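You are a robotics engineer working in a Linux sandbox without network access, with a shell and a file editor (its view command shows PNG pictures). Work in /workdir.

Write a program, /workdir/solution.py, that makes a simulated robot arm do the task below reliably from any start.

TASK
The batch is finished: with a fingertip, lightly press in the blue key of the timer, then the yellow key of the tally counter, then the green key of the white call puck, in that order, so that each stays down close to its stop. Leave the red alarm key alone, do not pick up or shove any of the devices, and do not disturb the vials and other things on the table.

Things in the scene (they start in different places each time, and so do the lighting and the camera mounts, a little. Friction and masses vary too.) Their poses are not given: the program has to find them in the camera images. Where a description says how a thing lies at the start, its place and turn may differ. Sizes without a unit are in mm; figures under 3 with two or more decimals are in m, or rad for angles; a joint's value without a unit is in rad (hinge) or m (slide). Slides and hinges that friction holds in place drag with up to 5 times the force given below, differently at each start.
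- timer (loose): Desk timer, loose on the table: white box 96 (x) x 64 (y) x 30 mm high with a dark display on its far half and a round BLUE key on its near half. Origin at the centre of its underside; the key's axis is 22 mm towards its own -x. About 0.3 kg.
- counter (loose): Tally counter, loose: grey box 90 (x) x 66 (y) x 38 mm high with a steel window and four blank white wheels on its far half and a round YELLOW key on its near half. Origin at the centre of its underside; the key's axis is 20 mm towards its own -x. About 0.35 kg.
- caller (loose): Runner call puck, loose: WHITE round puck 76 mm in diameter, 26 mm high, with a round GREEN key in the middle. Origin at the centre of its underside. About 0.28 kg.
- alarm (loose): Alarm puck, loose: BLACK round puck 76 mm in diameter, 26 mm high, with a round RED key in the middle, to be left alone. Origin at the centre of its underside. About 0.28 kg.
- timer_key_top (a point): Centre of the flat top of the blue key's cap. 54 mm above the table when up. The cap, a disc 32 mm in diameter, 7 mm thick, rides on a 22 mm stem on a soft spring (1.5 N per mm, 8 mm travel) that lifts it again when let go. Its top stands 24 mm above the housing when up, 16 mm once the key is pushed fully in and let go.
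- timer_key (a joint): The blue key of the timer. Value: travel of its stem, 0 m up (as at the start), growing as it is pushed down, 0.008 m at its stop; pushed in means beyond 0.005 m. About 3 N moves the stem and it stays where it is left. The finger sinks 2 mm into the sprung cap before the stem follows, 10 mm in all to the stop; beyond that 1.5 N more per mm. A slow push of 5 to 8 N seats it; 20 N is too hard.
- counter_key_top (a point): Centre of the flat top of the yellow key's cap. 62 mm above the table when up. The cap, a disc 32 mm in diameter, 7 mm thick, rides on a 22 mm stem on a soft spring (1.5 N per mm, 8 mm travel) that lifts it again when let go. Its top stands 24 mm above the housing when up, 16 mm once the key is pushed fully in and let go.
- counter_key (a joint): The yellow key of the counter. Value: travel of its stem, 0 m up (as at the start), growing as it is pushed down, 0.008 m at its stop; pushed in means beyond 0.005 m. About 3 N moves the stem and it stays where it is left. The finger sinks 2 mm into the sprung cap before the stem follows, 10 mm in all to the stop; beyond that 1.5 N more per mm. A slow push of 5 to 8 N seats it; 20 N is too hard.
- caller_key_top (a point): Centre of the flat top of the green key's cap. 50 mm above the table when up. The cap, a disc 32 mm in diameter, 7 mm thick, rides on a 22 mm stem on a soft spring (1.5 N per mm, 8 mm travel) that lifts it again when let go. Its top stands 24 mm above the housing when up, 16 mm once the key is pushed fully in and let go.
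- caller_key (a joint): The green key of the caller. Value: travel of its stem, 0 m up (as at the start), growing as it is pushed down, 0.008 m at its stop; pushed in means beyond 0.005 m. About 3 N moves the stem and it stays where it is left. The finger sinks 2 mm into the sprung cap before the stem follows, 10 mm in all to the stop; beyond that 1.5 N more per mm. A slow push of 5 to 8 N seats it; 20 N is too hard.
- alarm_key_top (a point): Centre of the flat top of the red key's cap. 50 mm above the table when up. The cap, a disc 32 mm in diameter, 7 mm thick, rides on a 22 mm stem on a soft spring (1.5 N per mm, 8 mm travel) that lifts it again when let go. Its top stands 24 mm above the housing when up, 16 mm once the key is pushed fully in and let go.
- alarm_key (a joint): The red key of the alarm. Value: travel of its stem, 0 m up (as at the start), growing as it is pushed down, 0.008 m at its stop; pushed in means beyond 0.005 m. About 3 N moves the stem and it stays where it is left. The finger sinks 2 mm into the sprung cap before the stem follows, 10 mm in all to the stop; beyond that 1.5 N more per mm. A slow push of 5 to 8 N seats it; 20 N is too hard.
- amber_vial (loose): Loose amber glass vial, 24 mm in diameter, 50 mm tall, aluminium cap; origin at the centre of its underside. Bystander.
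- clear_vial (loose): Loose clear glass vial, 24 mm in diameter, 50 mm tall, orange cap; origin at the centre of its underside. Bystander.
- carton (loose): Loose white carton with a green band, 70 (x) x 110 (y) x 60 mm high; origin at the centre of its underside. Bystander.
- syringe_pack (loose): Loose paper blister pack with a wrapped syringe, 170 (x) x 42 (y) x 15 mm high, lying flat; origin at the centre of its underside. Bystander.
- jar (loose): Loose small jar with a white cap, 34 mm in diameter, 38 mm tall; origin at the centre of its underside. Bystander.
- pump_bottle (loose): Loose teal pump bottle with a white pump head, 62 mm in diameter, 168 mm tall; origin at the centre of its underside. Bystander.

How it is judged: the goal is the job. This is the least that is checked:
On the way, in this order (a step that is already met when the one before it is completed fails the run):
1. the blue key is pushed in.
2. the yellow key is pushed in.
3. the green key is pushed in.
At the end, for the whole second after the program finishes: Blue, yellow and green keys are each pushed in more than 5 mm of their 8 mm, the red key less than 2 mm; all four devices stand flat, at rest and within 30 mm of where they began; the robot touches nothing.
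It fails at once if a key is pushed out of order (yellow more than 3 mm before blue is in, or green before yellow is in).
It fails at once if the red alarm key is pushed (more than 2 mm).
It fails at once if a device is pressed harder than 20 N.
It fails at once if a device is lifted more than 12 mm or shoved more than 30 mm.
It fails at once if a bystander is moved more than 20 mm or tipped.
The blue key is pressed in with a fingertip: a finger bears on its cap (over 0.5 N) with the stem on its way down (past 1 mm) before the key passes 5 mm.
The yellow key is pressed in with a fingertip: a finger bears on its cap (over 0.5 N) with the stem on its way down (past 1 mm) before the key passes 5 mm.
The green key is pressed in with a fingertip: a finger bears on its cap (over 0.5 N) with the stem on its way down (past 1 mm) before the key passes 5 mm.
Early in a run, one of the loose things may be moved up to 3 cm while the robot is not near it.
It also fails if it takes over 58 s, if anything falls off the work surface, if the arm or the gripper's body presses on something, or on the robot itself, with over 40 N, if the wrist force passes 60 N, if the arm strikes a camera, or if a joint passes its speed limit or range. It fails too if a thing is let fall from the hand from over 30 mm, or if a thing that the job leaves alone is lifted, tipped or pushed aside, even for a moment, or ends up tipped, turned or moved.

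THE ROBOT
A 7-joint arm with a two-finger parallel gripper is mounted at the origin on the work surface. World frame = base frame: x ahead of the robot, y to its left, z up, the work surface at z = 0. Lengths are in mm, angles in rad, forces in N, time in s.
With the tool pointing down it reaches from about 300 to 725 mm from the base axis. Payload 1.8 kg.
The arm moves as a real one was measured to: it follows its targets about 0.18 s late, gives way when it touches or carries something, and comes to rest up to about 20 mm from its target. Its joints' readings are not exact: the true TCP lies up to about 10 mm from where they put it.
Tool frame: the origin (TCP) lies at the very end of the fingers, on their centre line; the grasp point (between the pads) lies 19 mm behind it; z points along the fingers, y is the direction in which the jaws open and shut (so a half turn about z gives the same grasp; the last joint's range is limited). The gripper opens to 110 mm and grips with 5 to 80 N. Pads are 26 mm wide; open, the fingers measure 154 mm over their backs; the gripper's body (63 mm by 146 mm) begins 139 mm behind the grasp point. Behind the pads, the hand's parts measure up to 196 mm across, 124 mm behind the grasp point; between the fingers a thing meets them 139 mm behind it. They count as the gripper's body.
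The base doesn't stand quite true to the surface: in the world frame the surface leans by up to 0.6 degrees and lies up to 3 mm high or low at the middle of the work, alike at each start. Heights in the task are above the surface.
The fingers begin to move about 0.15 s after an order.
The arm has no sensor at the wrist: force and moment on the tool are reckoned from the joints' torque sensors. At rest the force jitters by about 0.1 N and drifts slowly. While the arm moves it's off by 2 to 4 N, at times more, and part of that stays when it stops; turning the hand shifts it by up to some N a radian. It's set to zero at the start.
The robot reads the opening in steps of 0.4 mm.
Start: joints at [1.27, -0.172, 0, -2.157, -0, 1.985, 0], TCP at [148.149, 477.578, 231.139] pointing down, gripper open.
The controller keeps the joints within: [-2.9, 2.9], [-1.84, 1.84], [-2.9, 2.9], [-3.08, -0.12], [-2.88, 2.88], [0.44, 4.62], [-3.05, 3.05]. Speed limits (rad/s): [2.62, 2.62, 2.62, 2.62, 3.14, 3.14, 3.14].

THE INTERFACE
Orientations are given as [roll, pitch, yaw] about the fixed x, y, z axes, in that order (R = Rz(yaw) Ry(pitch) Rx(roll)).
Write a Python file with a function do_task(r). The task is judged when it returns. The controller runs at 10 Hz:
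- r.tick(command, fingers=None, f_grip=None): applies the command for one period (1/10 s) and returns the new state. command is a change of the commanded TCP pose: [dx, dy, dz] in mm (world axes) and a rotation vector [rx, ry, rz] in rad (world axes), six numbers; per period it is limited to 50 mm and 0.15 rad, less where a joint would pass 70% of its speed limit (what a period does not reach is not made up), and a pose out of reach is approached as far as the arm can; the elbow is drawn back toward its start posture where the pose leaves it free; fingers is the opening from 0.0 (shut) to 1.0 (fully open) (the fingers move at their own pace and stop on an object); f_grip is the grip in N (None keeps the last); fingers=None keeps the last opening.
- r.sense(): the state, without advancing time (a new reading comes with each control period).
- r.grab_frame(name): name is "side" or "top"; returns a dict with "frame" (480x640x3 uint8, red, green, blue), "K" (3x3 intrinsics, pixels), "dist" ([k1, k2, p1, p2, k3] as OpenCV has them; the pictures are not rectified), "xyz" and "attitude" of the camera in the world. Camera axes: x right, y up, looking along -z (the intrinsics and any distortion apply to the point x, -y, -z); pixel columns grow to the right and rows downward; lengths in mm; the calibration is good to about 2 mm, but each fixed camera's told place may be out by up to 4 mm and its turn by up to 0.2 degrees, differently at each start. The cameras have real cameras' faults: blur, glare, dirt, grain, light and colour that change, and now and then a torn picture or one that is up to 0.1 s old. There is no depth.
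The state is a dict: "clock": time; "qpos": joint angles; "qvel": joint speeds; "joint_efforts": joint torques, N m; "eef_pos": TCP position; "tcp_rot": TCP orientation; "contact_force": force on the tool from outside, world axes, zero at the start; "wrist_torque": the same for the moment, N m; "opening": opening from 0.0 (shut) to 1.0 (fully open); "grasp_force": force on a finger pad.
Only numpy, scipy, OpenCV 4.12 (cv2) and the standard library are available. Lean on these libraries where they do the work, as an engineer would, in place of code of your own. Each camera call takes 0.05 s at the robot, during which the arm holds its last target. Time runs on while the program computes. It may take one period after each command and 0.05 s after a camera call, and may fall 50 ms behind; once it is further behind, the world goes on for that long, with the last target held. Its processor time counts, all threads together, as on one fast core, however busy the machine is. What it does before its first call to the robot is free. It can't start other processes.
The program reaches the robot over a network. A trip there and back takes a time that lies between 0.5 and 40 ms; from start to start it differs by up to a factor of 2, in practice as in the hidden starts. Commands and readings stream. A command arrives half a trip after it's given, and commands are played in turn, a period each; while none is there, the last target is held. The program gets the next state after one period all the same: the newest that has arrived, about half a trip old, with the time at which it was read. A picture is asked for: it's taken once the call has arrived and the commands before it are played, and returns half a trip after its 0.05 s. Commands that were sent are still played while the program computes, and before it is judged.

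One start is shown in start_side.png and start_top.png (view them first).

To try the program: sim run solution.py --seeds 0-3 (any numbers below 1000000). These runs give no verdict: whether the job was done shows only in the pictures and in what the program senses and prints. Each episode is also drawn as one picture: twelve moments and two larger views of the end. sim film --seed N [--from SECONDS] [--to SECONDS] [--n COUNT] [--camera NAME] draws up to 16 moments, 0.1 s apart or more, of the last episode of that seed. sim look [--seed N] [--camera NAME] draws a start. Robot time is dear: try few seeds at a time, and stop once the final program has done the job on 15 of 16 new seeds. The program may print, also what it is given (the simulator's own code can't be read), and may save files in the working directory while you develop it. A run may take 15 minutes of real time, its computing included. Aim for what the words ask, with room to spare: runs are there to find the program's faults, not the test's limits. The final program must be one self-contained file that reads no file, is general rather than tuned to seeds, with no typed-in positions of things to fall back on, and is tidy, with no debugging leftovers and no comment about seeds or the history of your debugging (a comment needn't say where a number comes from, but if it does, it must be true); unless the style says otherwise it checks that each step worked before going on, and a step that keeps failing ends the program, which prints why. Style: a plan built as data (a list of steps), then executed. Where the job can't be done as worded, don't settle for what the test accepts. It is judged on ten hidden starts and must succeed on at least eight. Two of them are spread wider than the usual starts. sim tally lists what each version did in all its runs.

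View /workdir/start_side.png

View /workdir/start_top.png

```bash
cd /workdir; ls -la; sim --help; sim run --help; sim look --help; sim film --help; nproc; python3 --version
```

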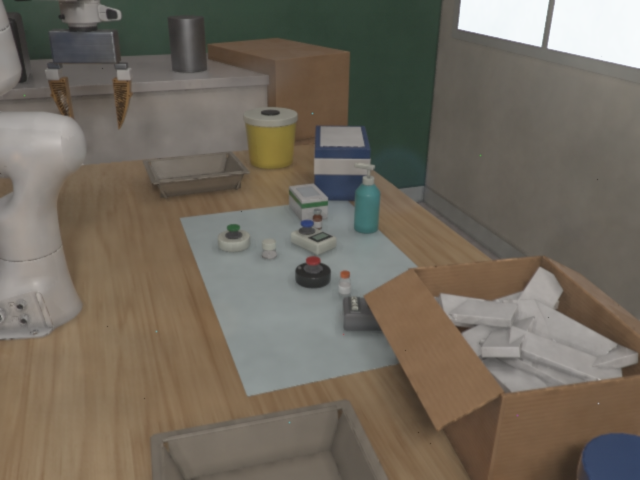

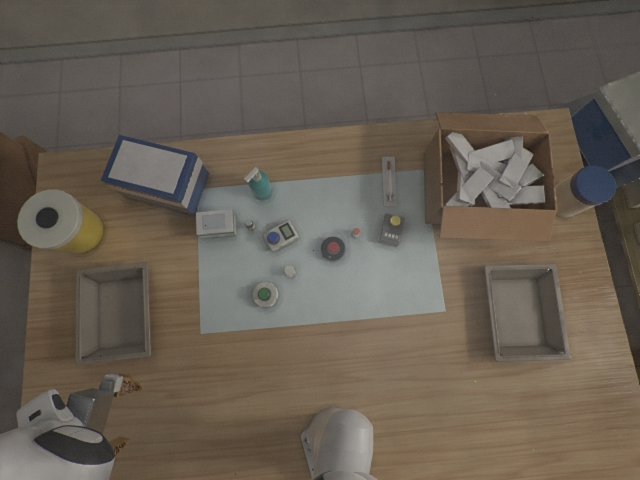

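```text
total 636
drwxr-xr-x  3 agent agent   4096 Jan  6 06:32 .
drwxr-xr-x 23 root  root    4096 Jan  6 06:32 ..
drwxr-xr-x  2 agent agent   4096 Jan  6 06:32 pics
-rw-r--r--  1 agent agent 268419 Jan  1  1970 start_side.png
-rw-r--r--  1 agent agent 365389 Jan  1  1970 start_top.png
usage: sim [-h] {run,look,film,tally} ...

positional arguments:
  {run,look,film,tally}

options:
  -h, --help            show this help message and exit
usage: sim run [-h] [--seeds SEEDS] [--film] program

positional arguments:
  program

options:
  -h, --help     show this help message and exit
  --seeds SEEDS
  --film
usage: sim look [-h] [--seed SEED] [--camera CAMERA]

options:
  -h, --help       show this help message and exit
  --seed SEED
  --camera CAMERA
usage: sim film [-h] [--seed SEED] [--from START] [--to STOP] [--n N]
                [--camera CAMERA]

options:
  -h, --help       show this help message and exit
  --seed SEED
  --from START
  --to STOP
  --n N
  --camera CAMERA
4
Python 3.13.15
```

```bash
cd /workdir; for s in 1 2 3 4 5 6; do sim look --seed $s --camera top; sim look --seed $s --camera side; done; ls pics; sim tally
```

```text
picture: /workdir/pics/look_1.png
picture: /workdir/pics/look_2.png
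picture: /workdir/pics/look_3.png
picture: /workdir/pics/look_4.png
picture: /workdir/pics/look_5.png
picture: /workdir/pics/look_6.png
picture: /workdir/pics/look_7.png
picture: /workdir/pics/look_8.png
picture: /workdir/pics/look_9.png
picture: /workdir/pics/look_10.png
picture: /workdir/pics/look_11.png
picture: /workdir/pics/look_12.png
look_1.png
look_10.png
look_11.png
look_12.png
look_2.png
look_3.png
look_4.png
look_5.png
look_6.png
look_7.png
look_8.png
look_9.png
no runs yet
```

```bash
cd /workdir; python3 -c "
import cv2,numpy as np
im=[cv2.imread(f'pics/look_{i}.png') for i in range(1,13)]
print(im[0].shape)
cv2.imwrite('m1.png',np.vstack([np.hstack(im[0:6:2]),np.hstack(im[1:6:2])]))
cv2.imwrite('m2.png',np.vstack([np.hstack(im[6::2]),np.hstack(im[7::2])]))
"
```

View /workdir/m1.png

View /workdir/m2.png

```text
(480, 640, 3)
```

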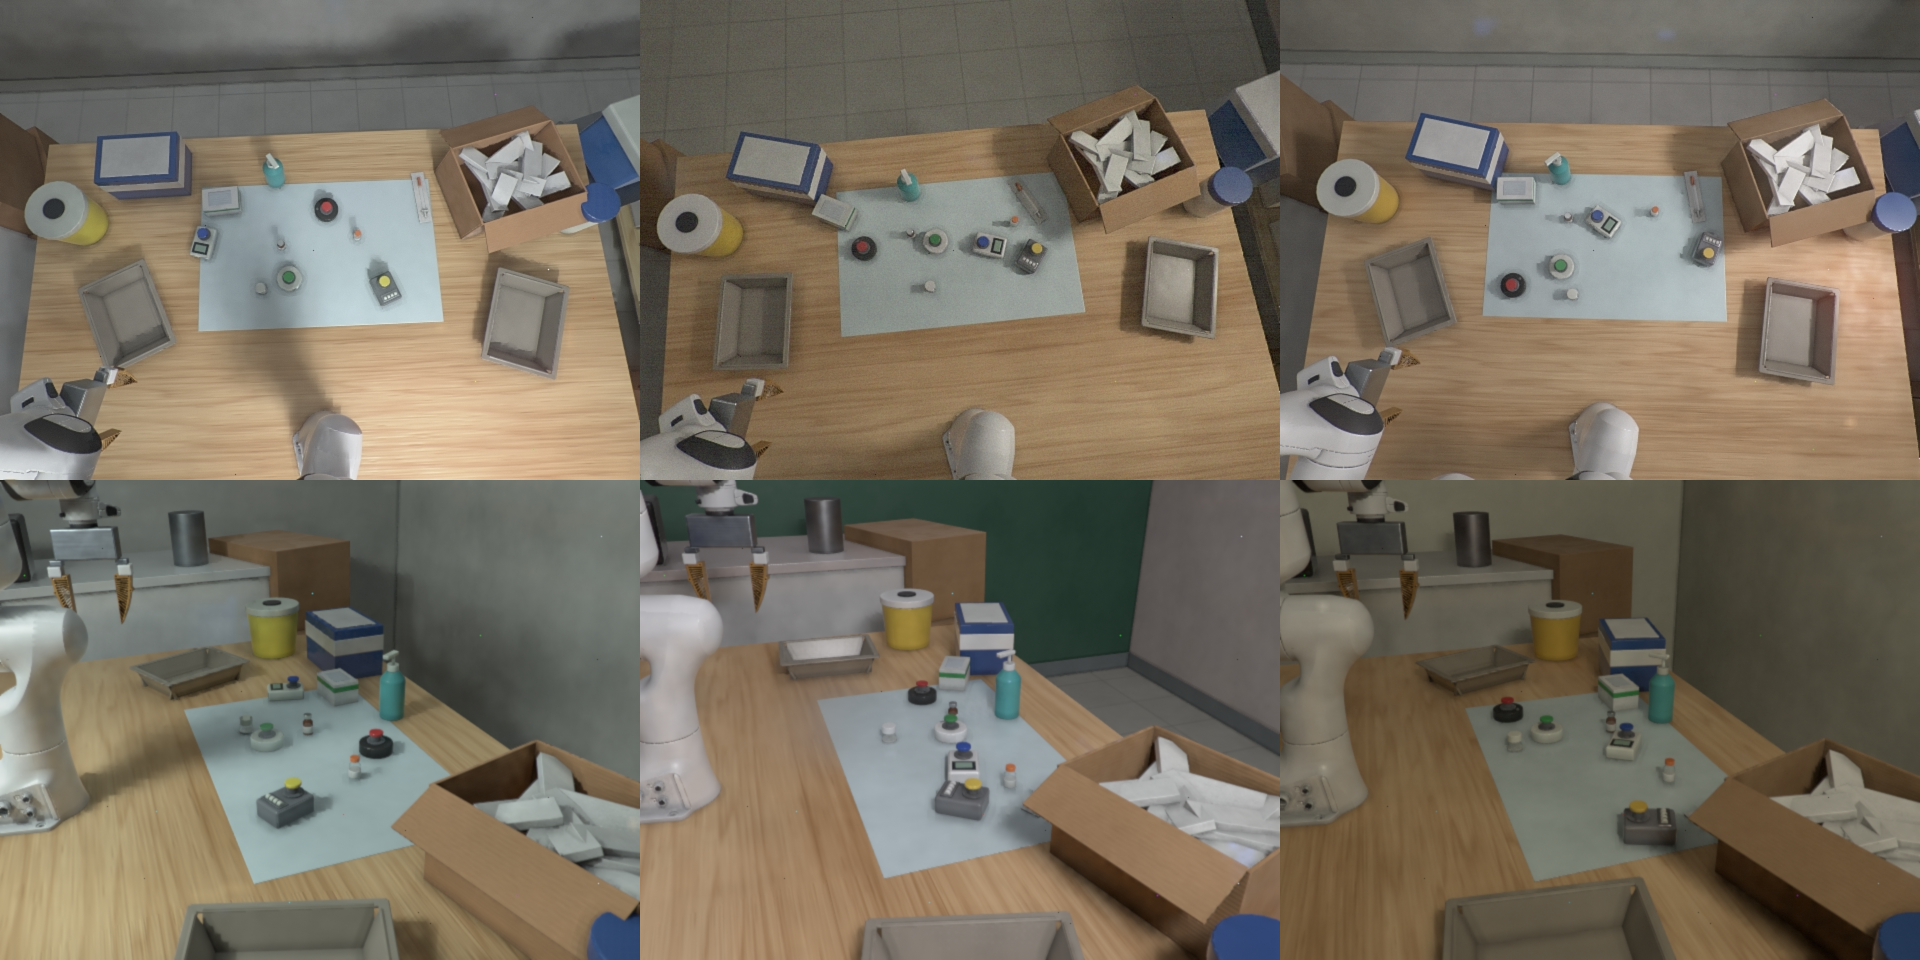

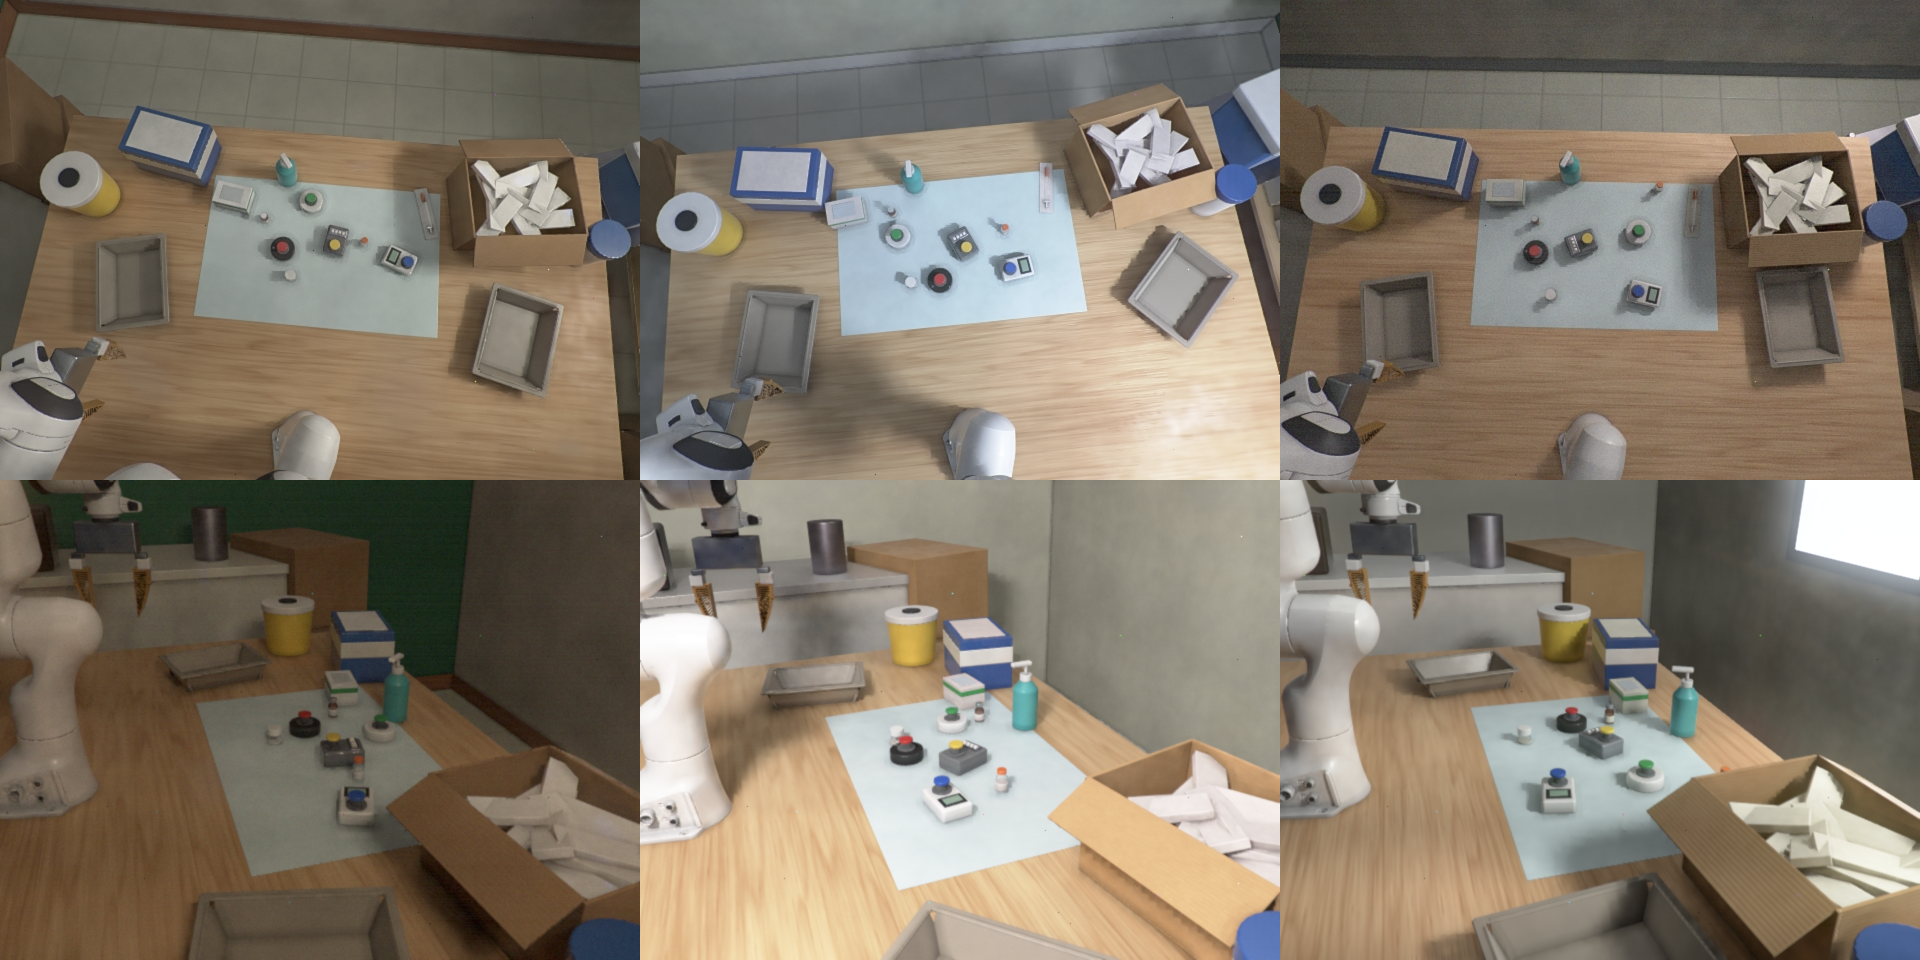

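```bash
cd /workdir; mkdir -p d; cat > ex1.py <<'E'
import numpy as np, cv2, pickle, time
from scipy.spatial.transform import Rotation as Ro
def do_task(r):
    log=[];fr=[]
    s=r.sense(); print(s)
    cmd=np.array(s['eef_pos'],float)
    def snap(tag):
        for c in('top','side'):
            f=r.grab_frame(c); fr.append((tag,c,f,r.sense()))
    def tick(d,rot=(0,0,0)):
        nonlocal cmd
        s=r.tick([*d,*rot],fingers=0.0); cmd=cmd+d; log.append((cmd.copy(),s)); return s
    def go(p,T,w=12,rot=np.zeros(3)):
        p0=cmd.copy();n=int(T*10);u0=0
        for i in range(1,n+1):
            t=i/n;u=t*t*(3-2*t)
            tick(p0+(np.array(p)-p0)*u-cmd,rot*(u-u0));u0=u
        for i in range(w): s=tick(np.zeros(3))
        print(round(s['clock'],1),p,np.round(s['eef_pos']-cmd,1),np.round(s['tcp_rot'],3),np.round(s['contact_force'],1),np.round(s['qpos'],2))
        snap(str(p))
    snap('start')
    for _,c,f,_ in fr: print(c,{k:v for k,v in f.items() if k!='frame'})
    go([350,300,240],2)
    go([400,200,120],2)
    go([400,200,100],1)
    go([550,200,110],2)
    go([550,0,110],2)
    go([380,0,110],2)
    go([400,-200,110],2)
    go([400,-200,110],2,rot=np.array([0,0,-1.2]))
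    go([550,-150,110],2)
    go([550,-150,200],2)
    pickle.dump((log,fr),open('d/ex1.pkl','wb'))
E
sim run ex1.py --seeds 1
```

```text
seed 1: ran (34.38 s, 0.05 s of it while the program computed)
  peaks (forces smoothed over 0.04 s; joint_speed as a share of its limit): {'wrist_N': 0.83, 'joint_speed': 0.28}
  printed:
    {'clock': 0.0, 'qpos': array([ 1.27000020e+00, -1.68722892e-01,  2.66348766e-07, -2.15616846e+00,
            6.21796385e-07,  1.98542258e+00, -6.63422520e-07]), 'qvel': array([-0.00145087,  0.00020166,  0.00216348,  0.00162035,  0.00118056,
            0.00135721,  0.00058416]), 'joint_efforts': array([ -0.15655877, -27.43888682,  -0.32176962,  25.25514027,
             0.74399008,   2.65365615,  -0.04717639]), 'eef_pos': array([148.16860212, 477.64258853, 229.92704767]), 'tcp_rot': array([-3.14159213e+00,  2.02298874e-03,  1.27000088e+00]), 'contact_force': array([0., 0., 0.]), 'wrist_torque': array([ 0.00520928, -0.01191858,  0.00352623]), 'grasp_force': 0.0, 'opening': 1.0002533936651583}
    top {'K': array([[393.61,   0.  , 317.26],
           [  0.  , 393.09, 241.02],
           [  0.  ,   0.  ,   1.  ]]), 'dist': array([-0.04968,  0.05976, -0.0006 ,  0.00123, -0.02101]), 'xyz': array([ 297.26863386,    1.8581383 , 1204.3629382 ]), 'attitude': array([ 0.22225635,  0.01238685, -1.610157  ])}
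    side {'K': array([[611.57333333,   0.        , 318.54      ],
           [  0.        , 611.14666667, 244.51333333],
           [  0.        ,   0.        ,   1.        ]]), 'dist': array([0., 0., 0., 0., 0.]), 'xyz': array([  166.4883959 , -1128.09010222,   617.18947904]), 'attitude': array([ 1.13893795,  0.03002706, -0.34477049])}
    3.4 [350, 300, 240] [ 5.3  3.3 -3.2] [ 3.129e+00 -3.000e-03  1.258e+00] [-0.9  2.  -0.1] [ 0.9  -0.29 -0.17 -2.26 -0.06  1.98 -0.5 ]
    6.8 [400, 200, 120] [-3.2 -3.6  2.3] [-3.136  0.021  1.26 ] [-0.9  1.1  0.4] [ 0.61 -0.21 -0.14 -2.49 -0.05  2.26 -0.76]
    9.1 [400, 200, 100] [-3.3 -3.5  2. ] [-3.135  0.022  1.261] [0.8 0.5 1.6] [ 0.54 -0.17 -0.07 -2.51 -0.03  2.32 -0.77]
    12.5 [550, 200, 110] [-0.5 -1.9 -3.5] [3.124e+00 1.000e-03 1.259e+00] [ 0.2 -0.2  0.4] [ 0.41  0.19 -0.06 -2.06 -0.    2.26 -0.91]
    15.9 [550, 0, 110] [ 4.7 -2.3 -6. ] [-3.135  0.016  1.26 ] [-0.4  0.9 -0.6] [ 0.1   0.13 -0.1  -2.14  0.    2.25 -1.26]
    19.3 [380, 0, 110] [-2.6  3.6 -1.9] [-3.110e+00 -3.000e-03  1.264e+00] [ 1.  -0.7  0.1] [ 0.04 -0.38 -0.04 -2.69 -0.    2.28 -1.26]
    22.7 [400, -200, 110] [-10.2   3.   -1. ] [-3.123  0.006  1.26 ] [0.3 1.4 0.6] [-0.3  -0.21 -0.16 -2.52 -0.06  2.3  -1.68]
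    26.1 [400, -200, 110] [-10.1   1.8  -0.4] [-3.138  0.016  0.092] [-1.9  1.2  0.1] [-0.46 -0.2  -0.   -2.52 -0.01  2.3  -0.55]
    29.4 [550, -150, 110] [-0.4 -0.4 -3.3] [-3.142 -0.017  0.087] [-3.   0.2 -0.6] [-0.34  0.15  0.07 -2.11 -0.    2.27 -0.35]
    32.8 [550, -150, 200] [ 4.3 -3.6 -8.2] [ 3.136 -0.009  0.087] [-4.2  0.9 -0.5] [-0.3   0.07  0.03 -1.98 -0.    2.06 -0.35]
seed 1 drawn, picture: /workdir/pics/film_1_1.png
1 run
```

```bash
cd /workdir; cat > u.py <<'E'
import numpy as np, cv2, pickle
from scipy.spatial.transform import Rotation as Ro
def cam(f):
    R=np.diag([1,-1,-1])@Ro.from_euler('xyz',f['attitude']).as_matrix().T
    return R,-R@f['xyz']
def proj(f,P):
    R,t=cam(f);return cv2.projectPoints(np.array(P,float).reshape(-1,3),cv2.Rodrigues(R)[0],t,f['K'],f['dist'])[0].reshape(-1,2)
def back(f,uv,z):
    R,t=cam(f);n=cv2.undistortPoints(np.array(uv,float).reshape(-1,1,2),f['K'],f['dist']).reshape(2)
    d=R.T@np.r_[n,1];return f['xyz']+d*(z-f['xyz'][2])/d[2]
E
python3 -c "
from u import *
log,fr=pickle.load(open('d/ex1.pkl','rb'))
T={'top':[],'side':[]}
for tag,c,f,s in fr[2:]:
    p=proj(f,s['eef_pos'])[0];k=5
    im=cv2.getRectSubPix(f['frame'][...,::-1].copy(),(76,96),(p[0],p[1]-15*(c=='side')));im=cv2.resize(im,None,fx=k,fy=k,interpolation=cv2.INTER_CUBIC)
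    cv2.circle(im,(38*k,(48+15*(c=='side'))*k),2,(0,0,255),-1);T[c].append(im)
cv2.imwrite('m1.png',np.vstack([np.hstack(T[c][i:i+5]) for c in T for i in(0,5)]))
f=fr[0][2]
for uv,z in [((200,330),0),((442,321),0),((430,181),0),((274,180),0),((204,234),54),((385,281),62),((289,277),50),((326,207),50)]: print(back(f,uv,z))
"
```

View /workdir/m1.png

View /workdir/pics/film_1_1.png

```text
[309.44023705 370.37856538   0.        ]
[ 307.5636088 -358.3495431    0.       ]
[ 7.54388576e+02 -3.67715875e+02  2.27373675e-13]
[779.94428207 139.07523295   0.        ]
[593.88580286 348.40839846  54.        ]
[ 428.25761877 -186.1791137    62.        ]
[453.1019675  93.5286112  50.       ]
[664.4096633  -25.10411858  50.        ]
```

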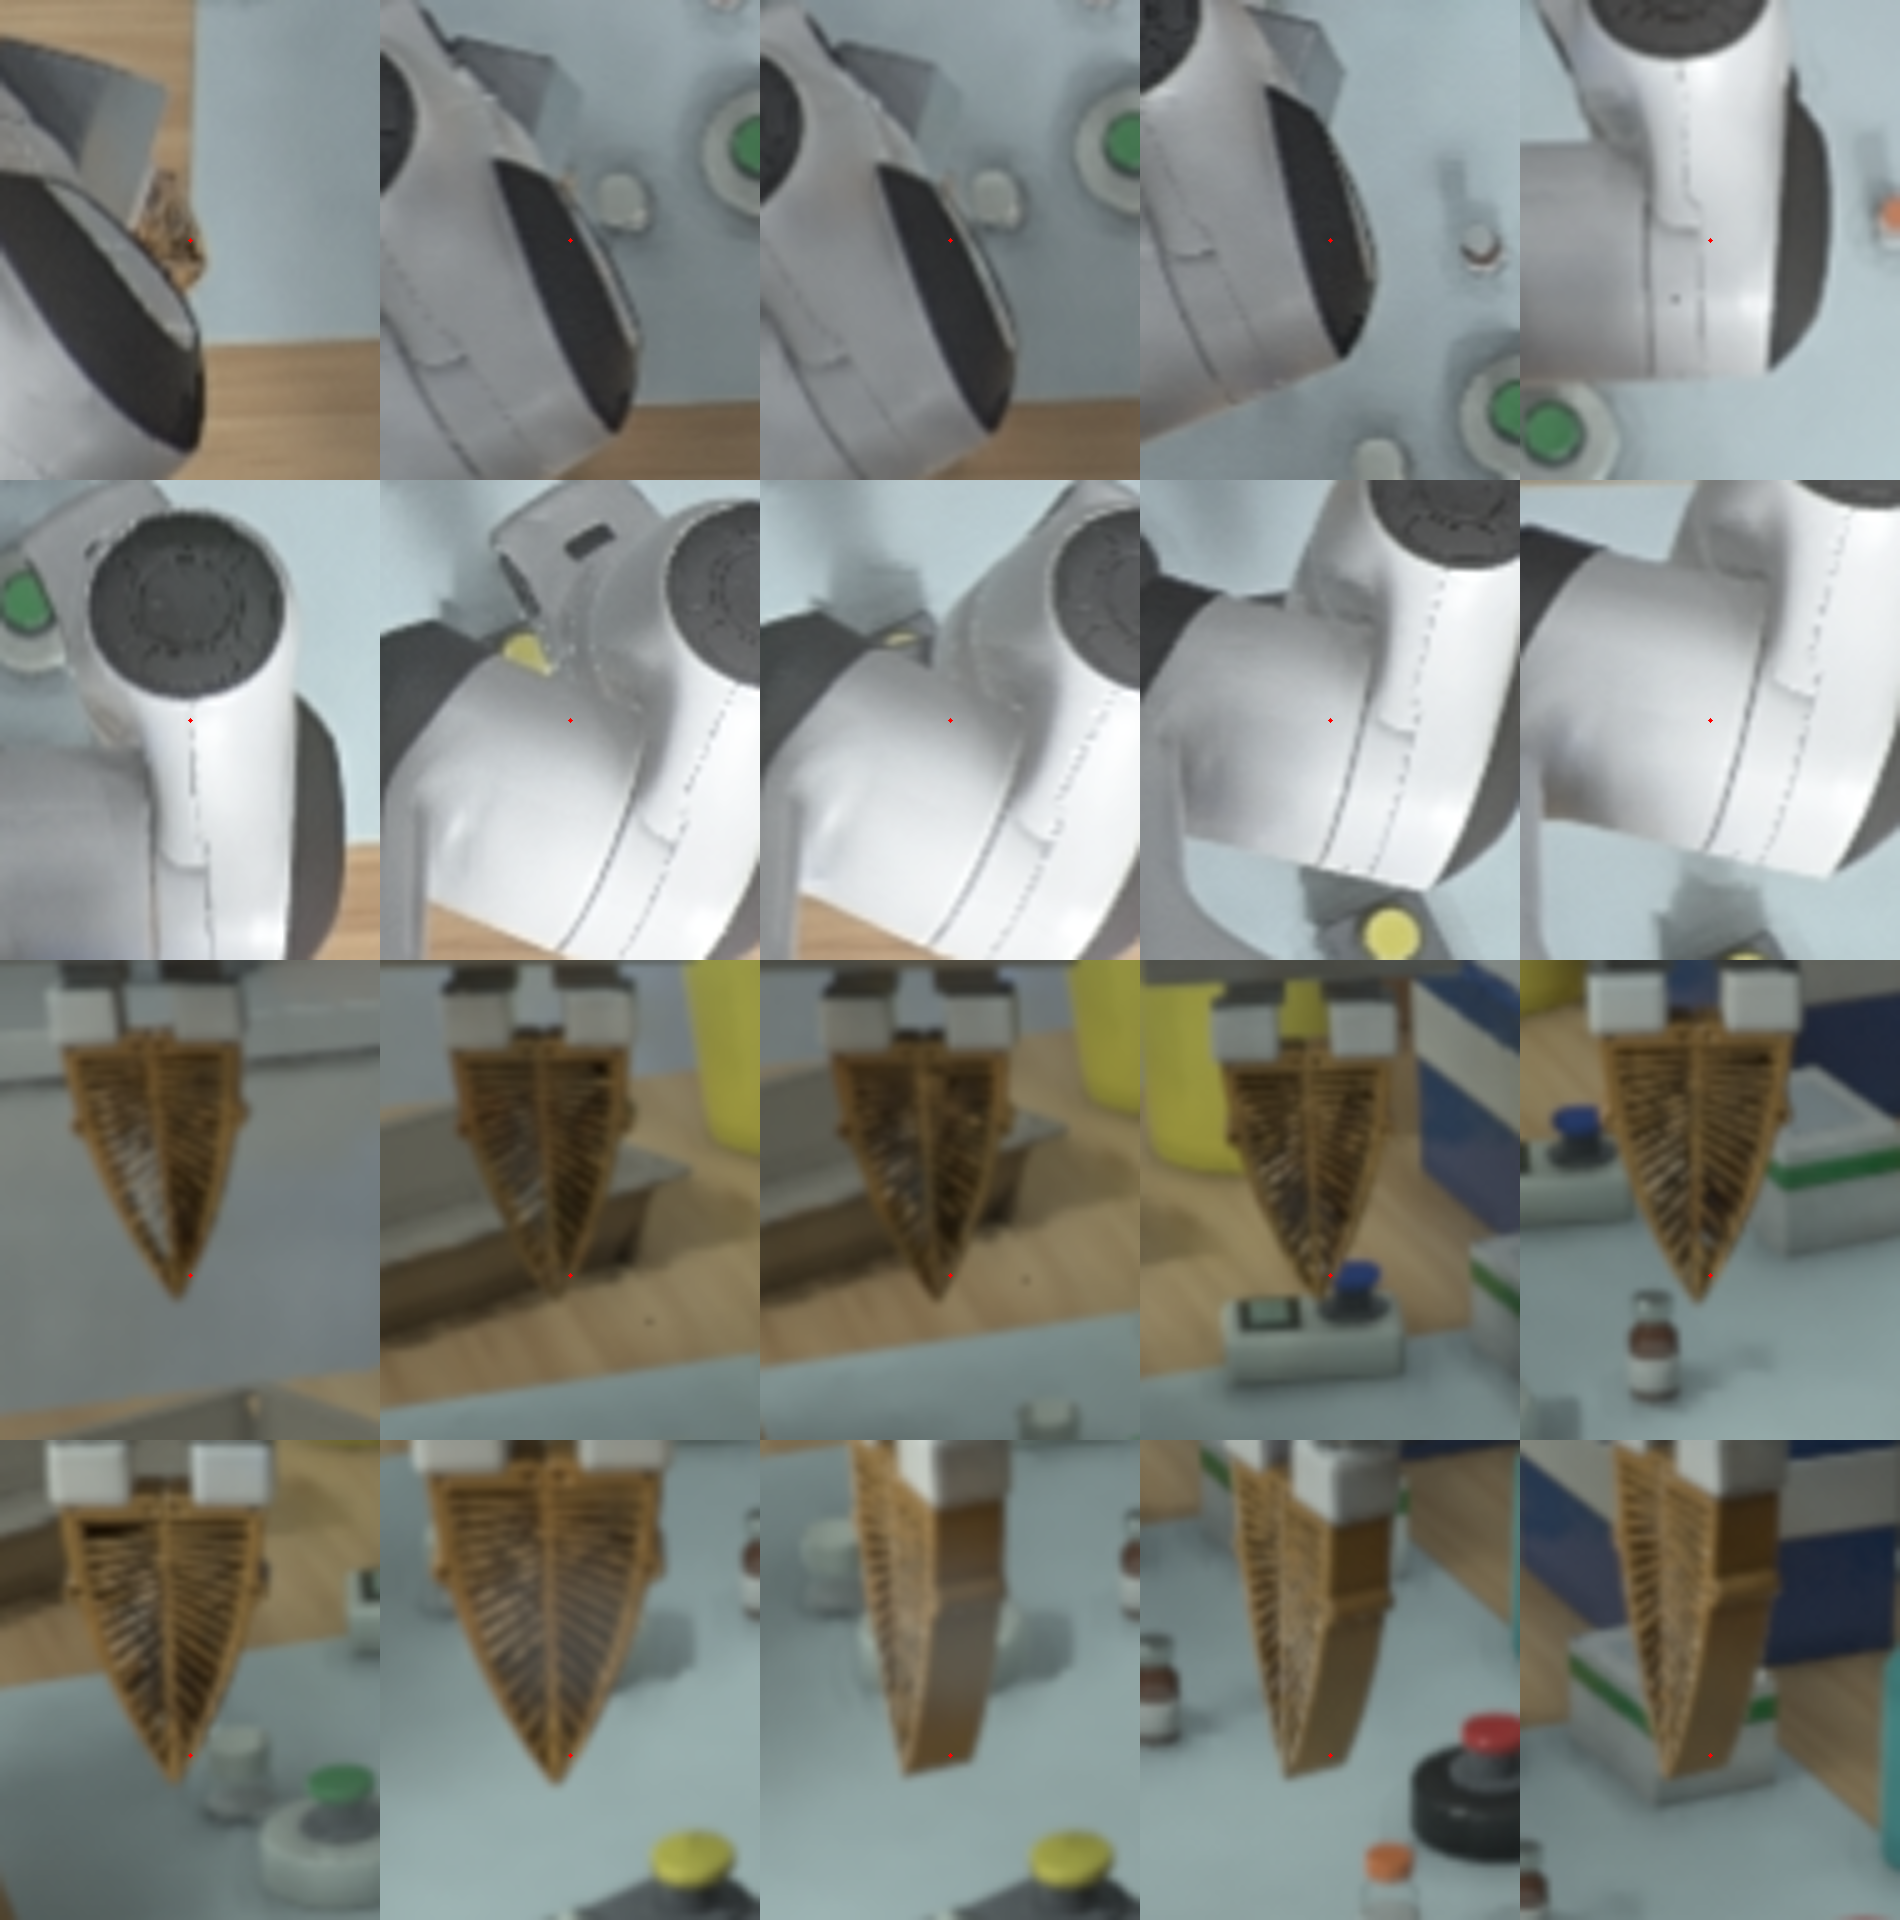

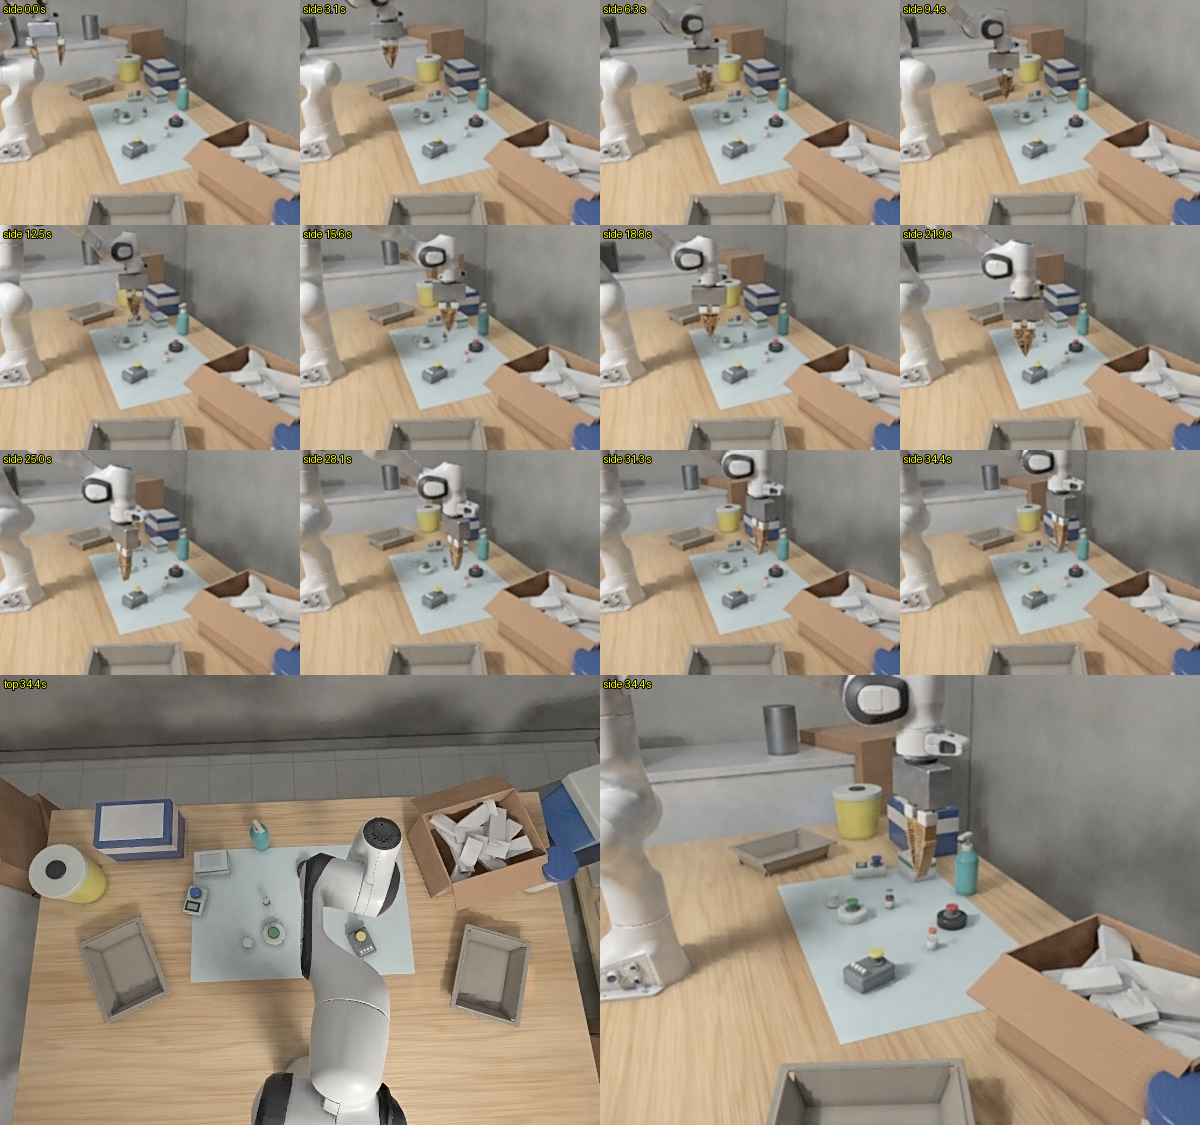

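```bash
cd /workdir; python3 -c "import matplotlib" ; python3 -c "
from u import *
np.set_printoptions(suppress=True,linewidth=200)
log,fr=pickle.load(open('d/ex1.pkl','rb'))
for c,s in log[40:125]: print(round(s['clock'],2),c.round(1),(s['eef_pos']-c).round(1),s['contact_force'].round(1),round(s['opening'],3),round(s['grasp_force'],1))
"; for s in $(seq 7 36); do sim look --seed $s --camera top;sim look --seed $s --camera side; done | tail -2
```

```text
4.45 [371.3 257.5 189. ] [-9.5 13.8 21.8] [ 0.  -0.  -0.2] 0.003 0.0
4.55 [375. 250. 180.] [-10.6  14.8  22.8] [0.3 1.9 0.1] 0.003 0.0
4.65 [378.7 242.5 171. ] [-11.3  15.4  23.1] [-0.2  0.5  0.8] 0.003 0.0
4.75 [382.4 235.2 162.2] [-11.6  15.5  22.9] [0.5 1.5 1. ] 0.003 0.0
4.85 [385.9 228.2 153.8] [-11.6  15.2  22.3] [0.9 0.1 1.5] 0.003 0.0
4.95 [389.2 221.6 145.9] [-11.4  14.5  21.2] [ 0.7  0.1 -0.2] 0.003 0.0
5.05 [392.2 215.6 138.8] [-11.1  13.4  19.8] [0.  1.4 0.7] 0.003 0.0
5.15 [394.8 210.4 132.5] [-10.5  12.   17.9] [0.7 1.7 1.3] 0.003 0.0
5.25 [397.  206.1 127.3] [-9.8 10.2 15.7] [0.1 1.8 0.3] 0.003 0.0
5.35 [398.6 202.8 123.4] [-8.9  8.  13.1] [0.3 0.4 0.4] 0.003 0.0
5.45 [399.6 200.7 120.9] [-7.7  5.4 10. ] [-0.3 -0.2  0.7] 0.003 0.0
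5.55 [400. 200. 120.] [-6.4  2.3  6.5] [ 0.6  1.  -0. ] 0.003 0.0
5.65 [400. 200. 120.] [-5.1 -0.5  3.5] [-0.8  0.8 -0.4] 0.003 0.0
5.75 [400. 200. 120.] [-4.2 -2.4  1.9] [-0.1  0.7  0.7] 0.003 0.0
5.85 [400. 200. 120.] [-3.7 -3.3  1.6] [-0.3  0.3  0.5] 0.003 0.0
5.95 [400. 200. 120.] [-3.4 -3.7  1.6] [-0.7  0.9  0.5] 0.003 0.0
6.05 [400. 200. 120.] [-3.3 -3.7  1.7] [-0.7  0.9  0.6] 0.003 0.0
6.15 [400. 200. 120.] [-3.3 -3.7  1.8] [-0.9  0.9  0.5] 0.003 0.0
6.25 [400. 200. 120.] [-3.3 -3.6  1.9] [-1.1  1.   0.6] 0.003 0.0
6.35 [400. 200. 120.] [-3.3 -3.6  2. ] [-1.3  0.8  0.2] 0.003 0.0
6.45 [400. 200. 120.] [-3.2 -3.6  2.1] [-1.3  1.   0.4] 0.003 0.0
6.55 [400. 200. 120.] [-3.2 -3.7  2.2] [-0.9  1.1  0.3] 0.003 0.0
6.65 [400. 200. 120.] [-3.2 -3.7  2.2] [-0.9  1.2  0.3] 0.003 0.0
6.75 [400. 200. 120.] [-3.2 -3.6  2.3] [-0.9  1.1  0.4] 0.003 0.0
7.03 [400.  200.  119.4] [-3.1 -3.6  3. ] [-0.5  1.2  0.3] 0.003 0.0
7.13 [400.  200.  117.9] [-3.2 -3.7  4.5] [-0.6  1.1  0.5] 0.003 0.0
7.23 [400.  200.  115.7] [-3.2 -3.7  6.5] [-0.5  0.9  0.6] 0.003 0.0
7.33 [400. 200. 113.] [-3.2 -3.6  8.3] [-0.8  0.9  0.9] 0.003 0.0
7.43 [400. 200. 110.] [-3.2 -3.5  9.5] [-0.7  0.6  0.8] 0.003 0.0
7.53 [400. 200. 107.] [-3.2 -3.5  9.9] [-0.9  0.9  0.7] 0.003 0.0
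7.63 [400.  200.  104.3] [-3.2 -3.5  9.6] [0.8 0.7 0.5] 0.003 0.0
7.73 [400.  200.  102.1] [-3.3 -3.5  8.6] [1.1 0.8 1. ] 0.003 0.0
7.83 [400.  200.  100.6] [-3.3 -3.5  7.1] [0.6 0.6 1. ] 0.003 0.0
7.93 [400. 200. 100.] [-3.3 -3.5  5.1] [ 0.7 -0.   0.7] 0.003 0.0
8.03 [400. 200. 100.] [-3.3 -3.6  3.2] [ 1.2 -0.1  1.2] 0.003 0.0
8.13 [400. 200. 100.] [-3.4 -3.6  2.1] [1.1 0.4 1.4] 0.003 0.0
8.23 [400. 200. 100.] [-3.3 -3.6  1.8] [1.2 0.7 1.3] 0.003 0.0
8.33 [400. 200. 100.] [-3.3 -3.6  1.8] [1.2 0.4 1.6] 0.003 0.0
8.43 [400. 200. 100.] [-3.3 -3.6  1.9] [1.1 0.6 1.5] 0.003 0.0
8.53 [400. 200. 100.] [-3.3 -3.6  1.9] [0.9 0.4 1.7] 0.003 0.0
8.63 [400. 200. 100.] [-3.3 -3.6  1.9] [0.8 0.5 1.7] 0.003 0.0
8.73 [400. 200. 100.] [-3.3 -3.6  1.9] [1.  0.5 1.5] 0.003 0.0
8.83 [400. 200. 100.] [-3.3 -3.6  1.9] [0.8 0.5 1.7] 0.003 0.0
8.93 [400. 200. 100.] [-3.3 -3.5  1.9] [0.8 0.4 1.6] 0.003 0.0
9.03 [400. 200. 100.] [-3.3 -3.5  2. ] [1.  0.4 1.6] 0.003 0.0
9.13 [400. 200. 100.] [-3.3 -3.5  2. ] [0.8 0.5 1.6] 0.003 0.0
9.42 [401.1 200.  100.1] [-4.4 -3.6  1.9] [0.8 0.5 1.7] 0.003 0.0
9.52 [404.2 200.  100.3] [-7.4 -3.6  1.7] [0.8 0.6 1.7] 0.003 0.0
9.62 [409.1 200.  100.6] [-12.   -3.7   1.4] [0.7 1.  1.9] 0.003 0.0
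9.72 [415.6 200.  101. ] [-17.4  -4.3   0.8] [0.5 1.3 1.8] 0.003 0.0
9.82 [423.4 200.  101.6] [-23.4  -5.3  -0.2] [-1.1  0.8  1.1] 0.003 0.0
9.92 [432.4 200.  102.2] [-28.5  -6.1  -0.5] [-1.6  0.6 -0.2] 0.003 0.0
10.02 [442.3 200.  102.8] [-31.6  -6.2  -0.3] [-0.8  0.6 -0.4] 0.003 0.0
10.12 [452.8 200.  103.5] [-33.3  -5.7   0.1] [-0.5  0.8  0.1] 0.003 0.0
10.22 [463.8 200.  104.3] [-34.1  -5.    0.2] [ 0.4 -0.2 -1. ] 0.003 0.0
10.32 [475. 200. 105.] [-34.2  -4.2  -0. ] [-0.4  0.8  0.3] 0.003 0.0
10.42 [486.2 200.  105.7] [-33.6  -3.4  -0.5] [-0.   0.7 -0. ] 0.003 0.0
10.52 [497.2 200.  106.5] [-32.2  -2.5  -1.1] [0.2 1.3 0.2] 0.003 0.0
10.62 [507.7 200.  107.2] [-30.1  -1.8  -1.6] [ 0.6  0.4 -0.5] 0.003 0.0
10.72 [517.6 200.  107.8] [-28.2  -1.6  -2.1] [0.1 0.  0.2] 0.003 0.0
10.82 [526.6 200.  108.4] [-26.3  -1.7  -2.4] [ 0.7  1.1 -0. ] 0.003 0.0
10.92 [534.4 200.  109. ] [-24.   -1.7  -2.5] [ 0.1  1.  -0.9] 0.003 0.0
11.02 [540.9 200.  109.4] [-21.   -1.8  -2.5] [ 0.8  1.2 -0.2] 0.003 0.0
11.12 [545.8 200.  109.7] [-17.5  -1.8  -2.5] [ 0.1  0.9 -1.1] 0.003 0.0
11.22 [548.9 200.  109.9] [-13.3  -1.9  -2.5] [-0.3 -0.3  0.1] 0.003 0.0
11.32 [550. 200. 110.] [-8.5 -1.9 -2.7] [ 0.5  0.3 -0. ] 0.003 0.0
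11.42 [550. 200. 110.] [-4.2 -2.1 -2.9] [0.8 0.3 0.2] 0.003 0.0
11.52 [550. 200. 110.] [-1.6 -2.1 -3.2] [1.  0.1 0.3] 0.003 0.0
11.62 [550. 200. 110.] [-0.6 -2.2 -3.5] [ 0.4  0.3 -0.2] 0.003 0.0
11.72 [550. 200. 110.] [-0.4 -2.2 -3.5] [ 0.4  0.1 -0.3] 0.003 0.0
11.82 [550. 200. 110.] [-0.4 -2.3 -3.4] [ 0.2 -0.  -0.3] 0.003 0.0
11.92 [550. 200. 110.] [-0.3 -2.3 -3.4] [ 0.2 -0.1 -0.3] 0.003 0.0
12.02 [550. 200. 110.] [-0.3 -2.3 -3.4] [ 0.4 -0.2 -0.3] 0.003 0.0
12.12 [550. 200. 110.] [-0.4 -2.2 -3.4] [ 0.4 -0.3 -0.1] 0.003 0.0
12.22 [550. 200. 110.] [-0.4 -2.1 -3.4] [ 0.5 -0.2 -0.2] 0.003 0.0
12.32 [550. 200. 110.] [-0.4 -2.1 -3.4] [ 0.3 -0.3 -0. ] 0.003 0.0
12.42 [550. 200. 110.] [-0.5 -2.  -3.4] [ 0.3 -0.5  0.1] 0.003 0.0
12.52 [550. 200. 110.] [-0.5 -1.9 -3.5] [ 0.2 -0.2  0.4] 0.003 0.0
12.8 [550.  198.6 110. ] [-0.5 -0.3 -3.5] [0.1 0.  0.6] 0.003 0.0
12.9 [550.  194.4 110. ] [-0.5  3.7 -3.5] [0.3 0.3 0.5] 0.003 0.0
13.0 [550.  187.8 110. ] [-0.3  9.5 -3.5] [ 0.2 -0.3  0.6] 0.003 0.0
13.1 [550.  179.2 110. ] [ 0.5 15.5 -3.5] [-0.1  1.1  0.3] 0.003 0.0
13.2 [550.  168.8 110. ] [ 2.  21.1 -3.6] [-1.   1.2  0.6] 0.003 0.0
13.3 [550.  156.8 110. ] [ 4.1 25.8 -3.7] [0.2 2.1 0.4] 0.003 0.0
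13.4 [550.  143.6 110. ] [ 6.6 29.8 -3.9] [0.5 0.5 0.8] 0.003 0.0
picture: /workdir/pics/look_71.png
picture: /workdir/pics/look_72.png
Traceback (most recent call last):
  File "<string>", line 1, in <module>
    import matplotlib
ModuleNotFoundError: No module named 'matplotlib'
```

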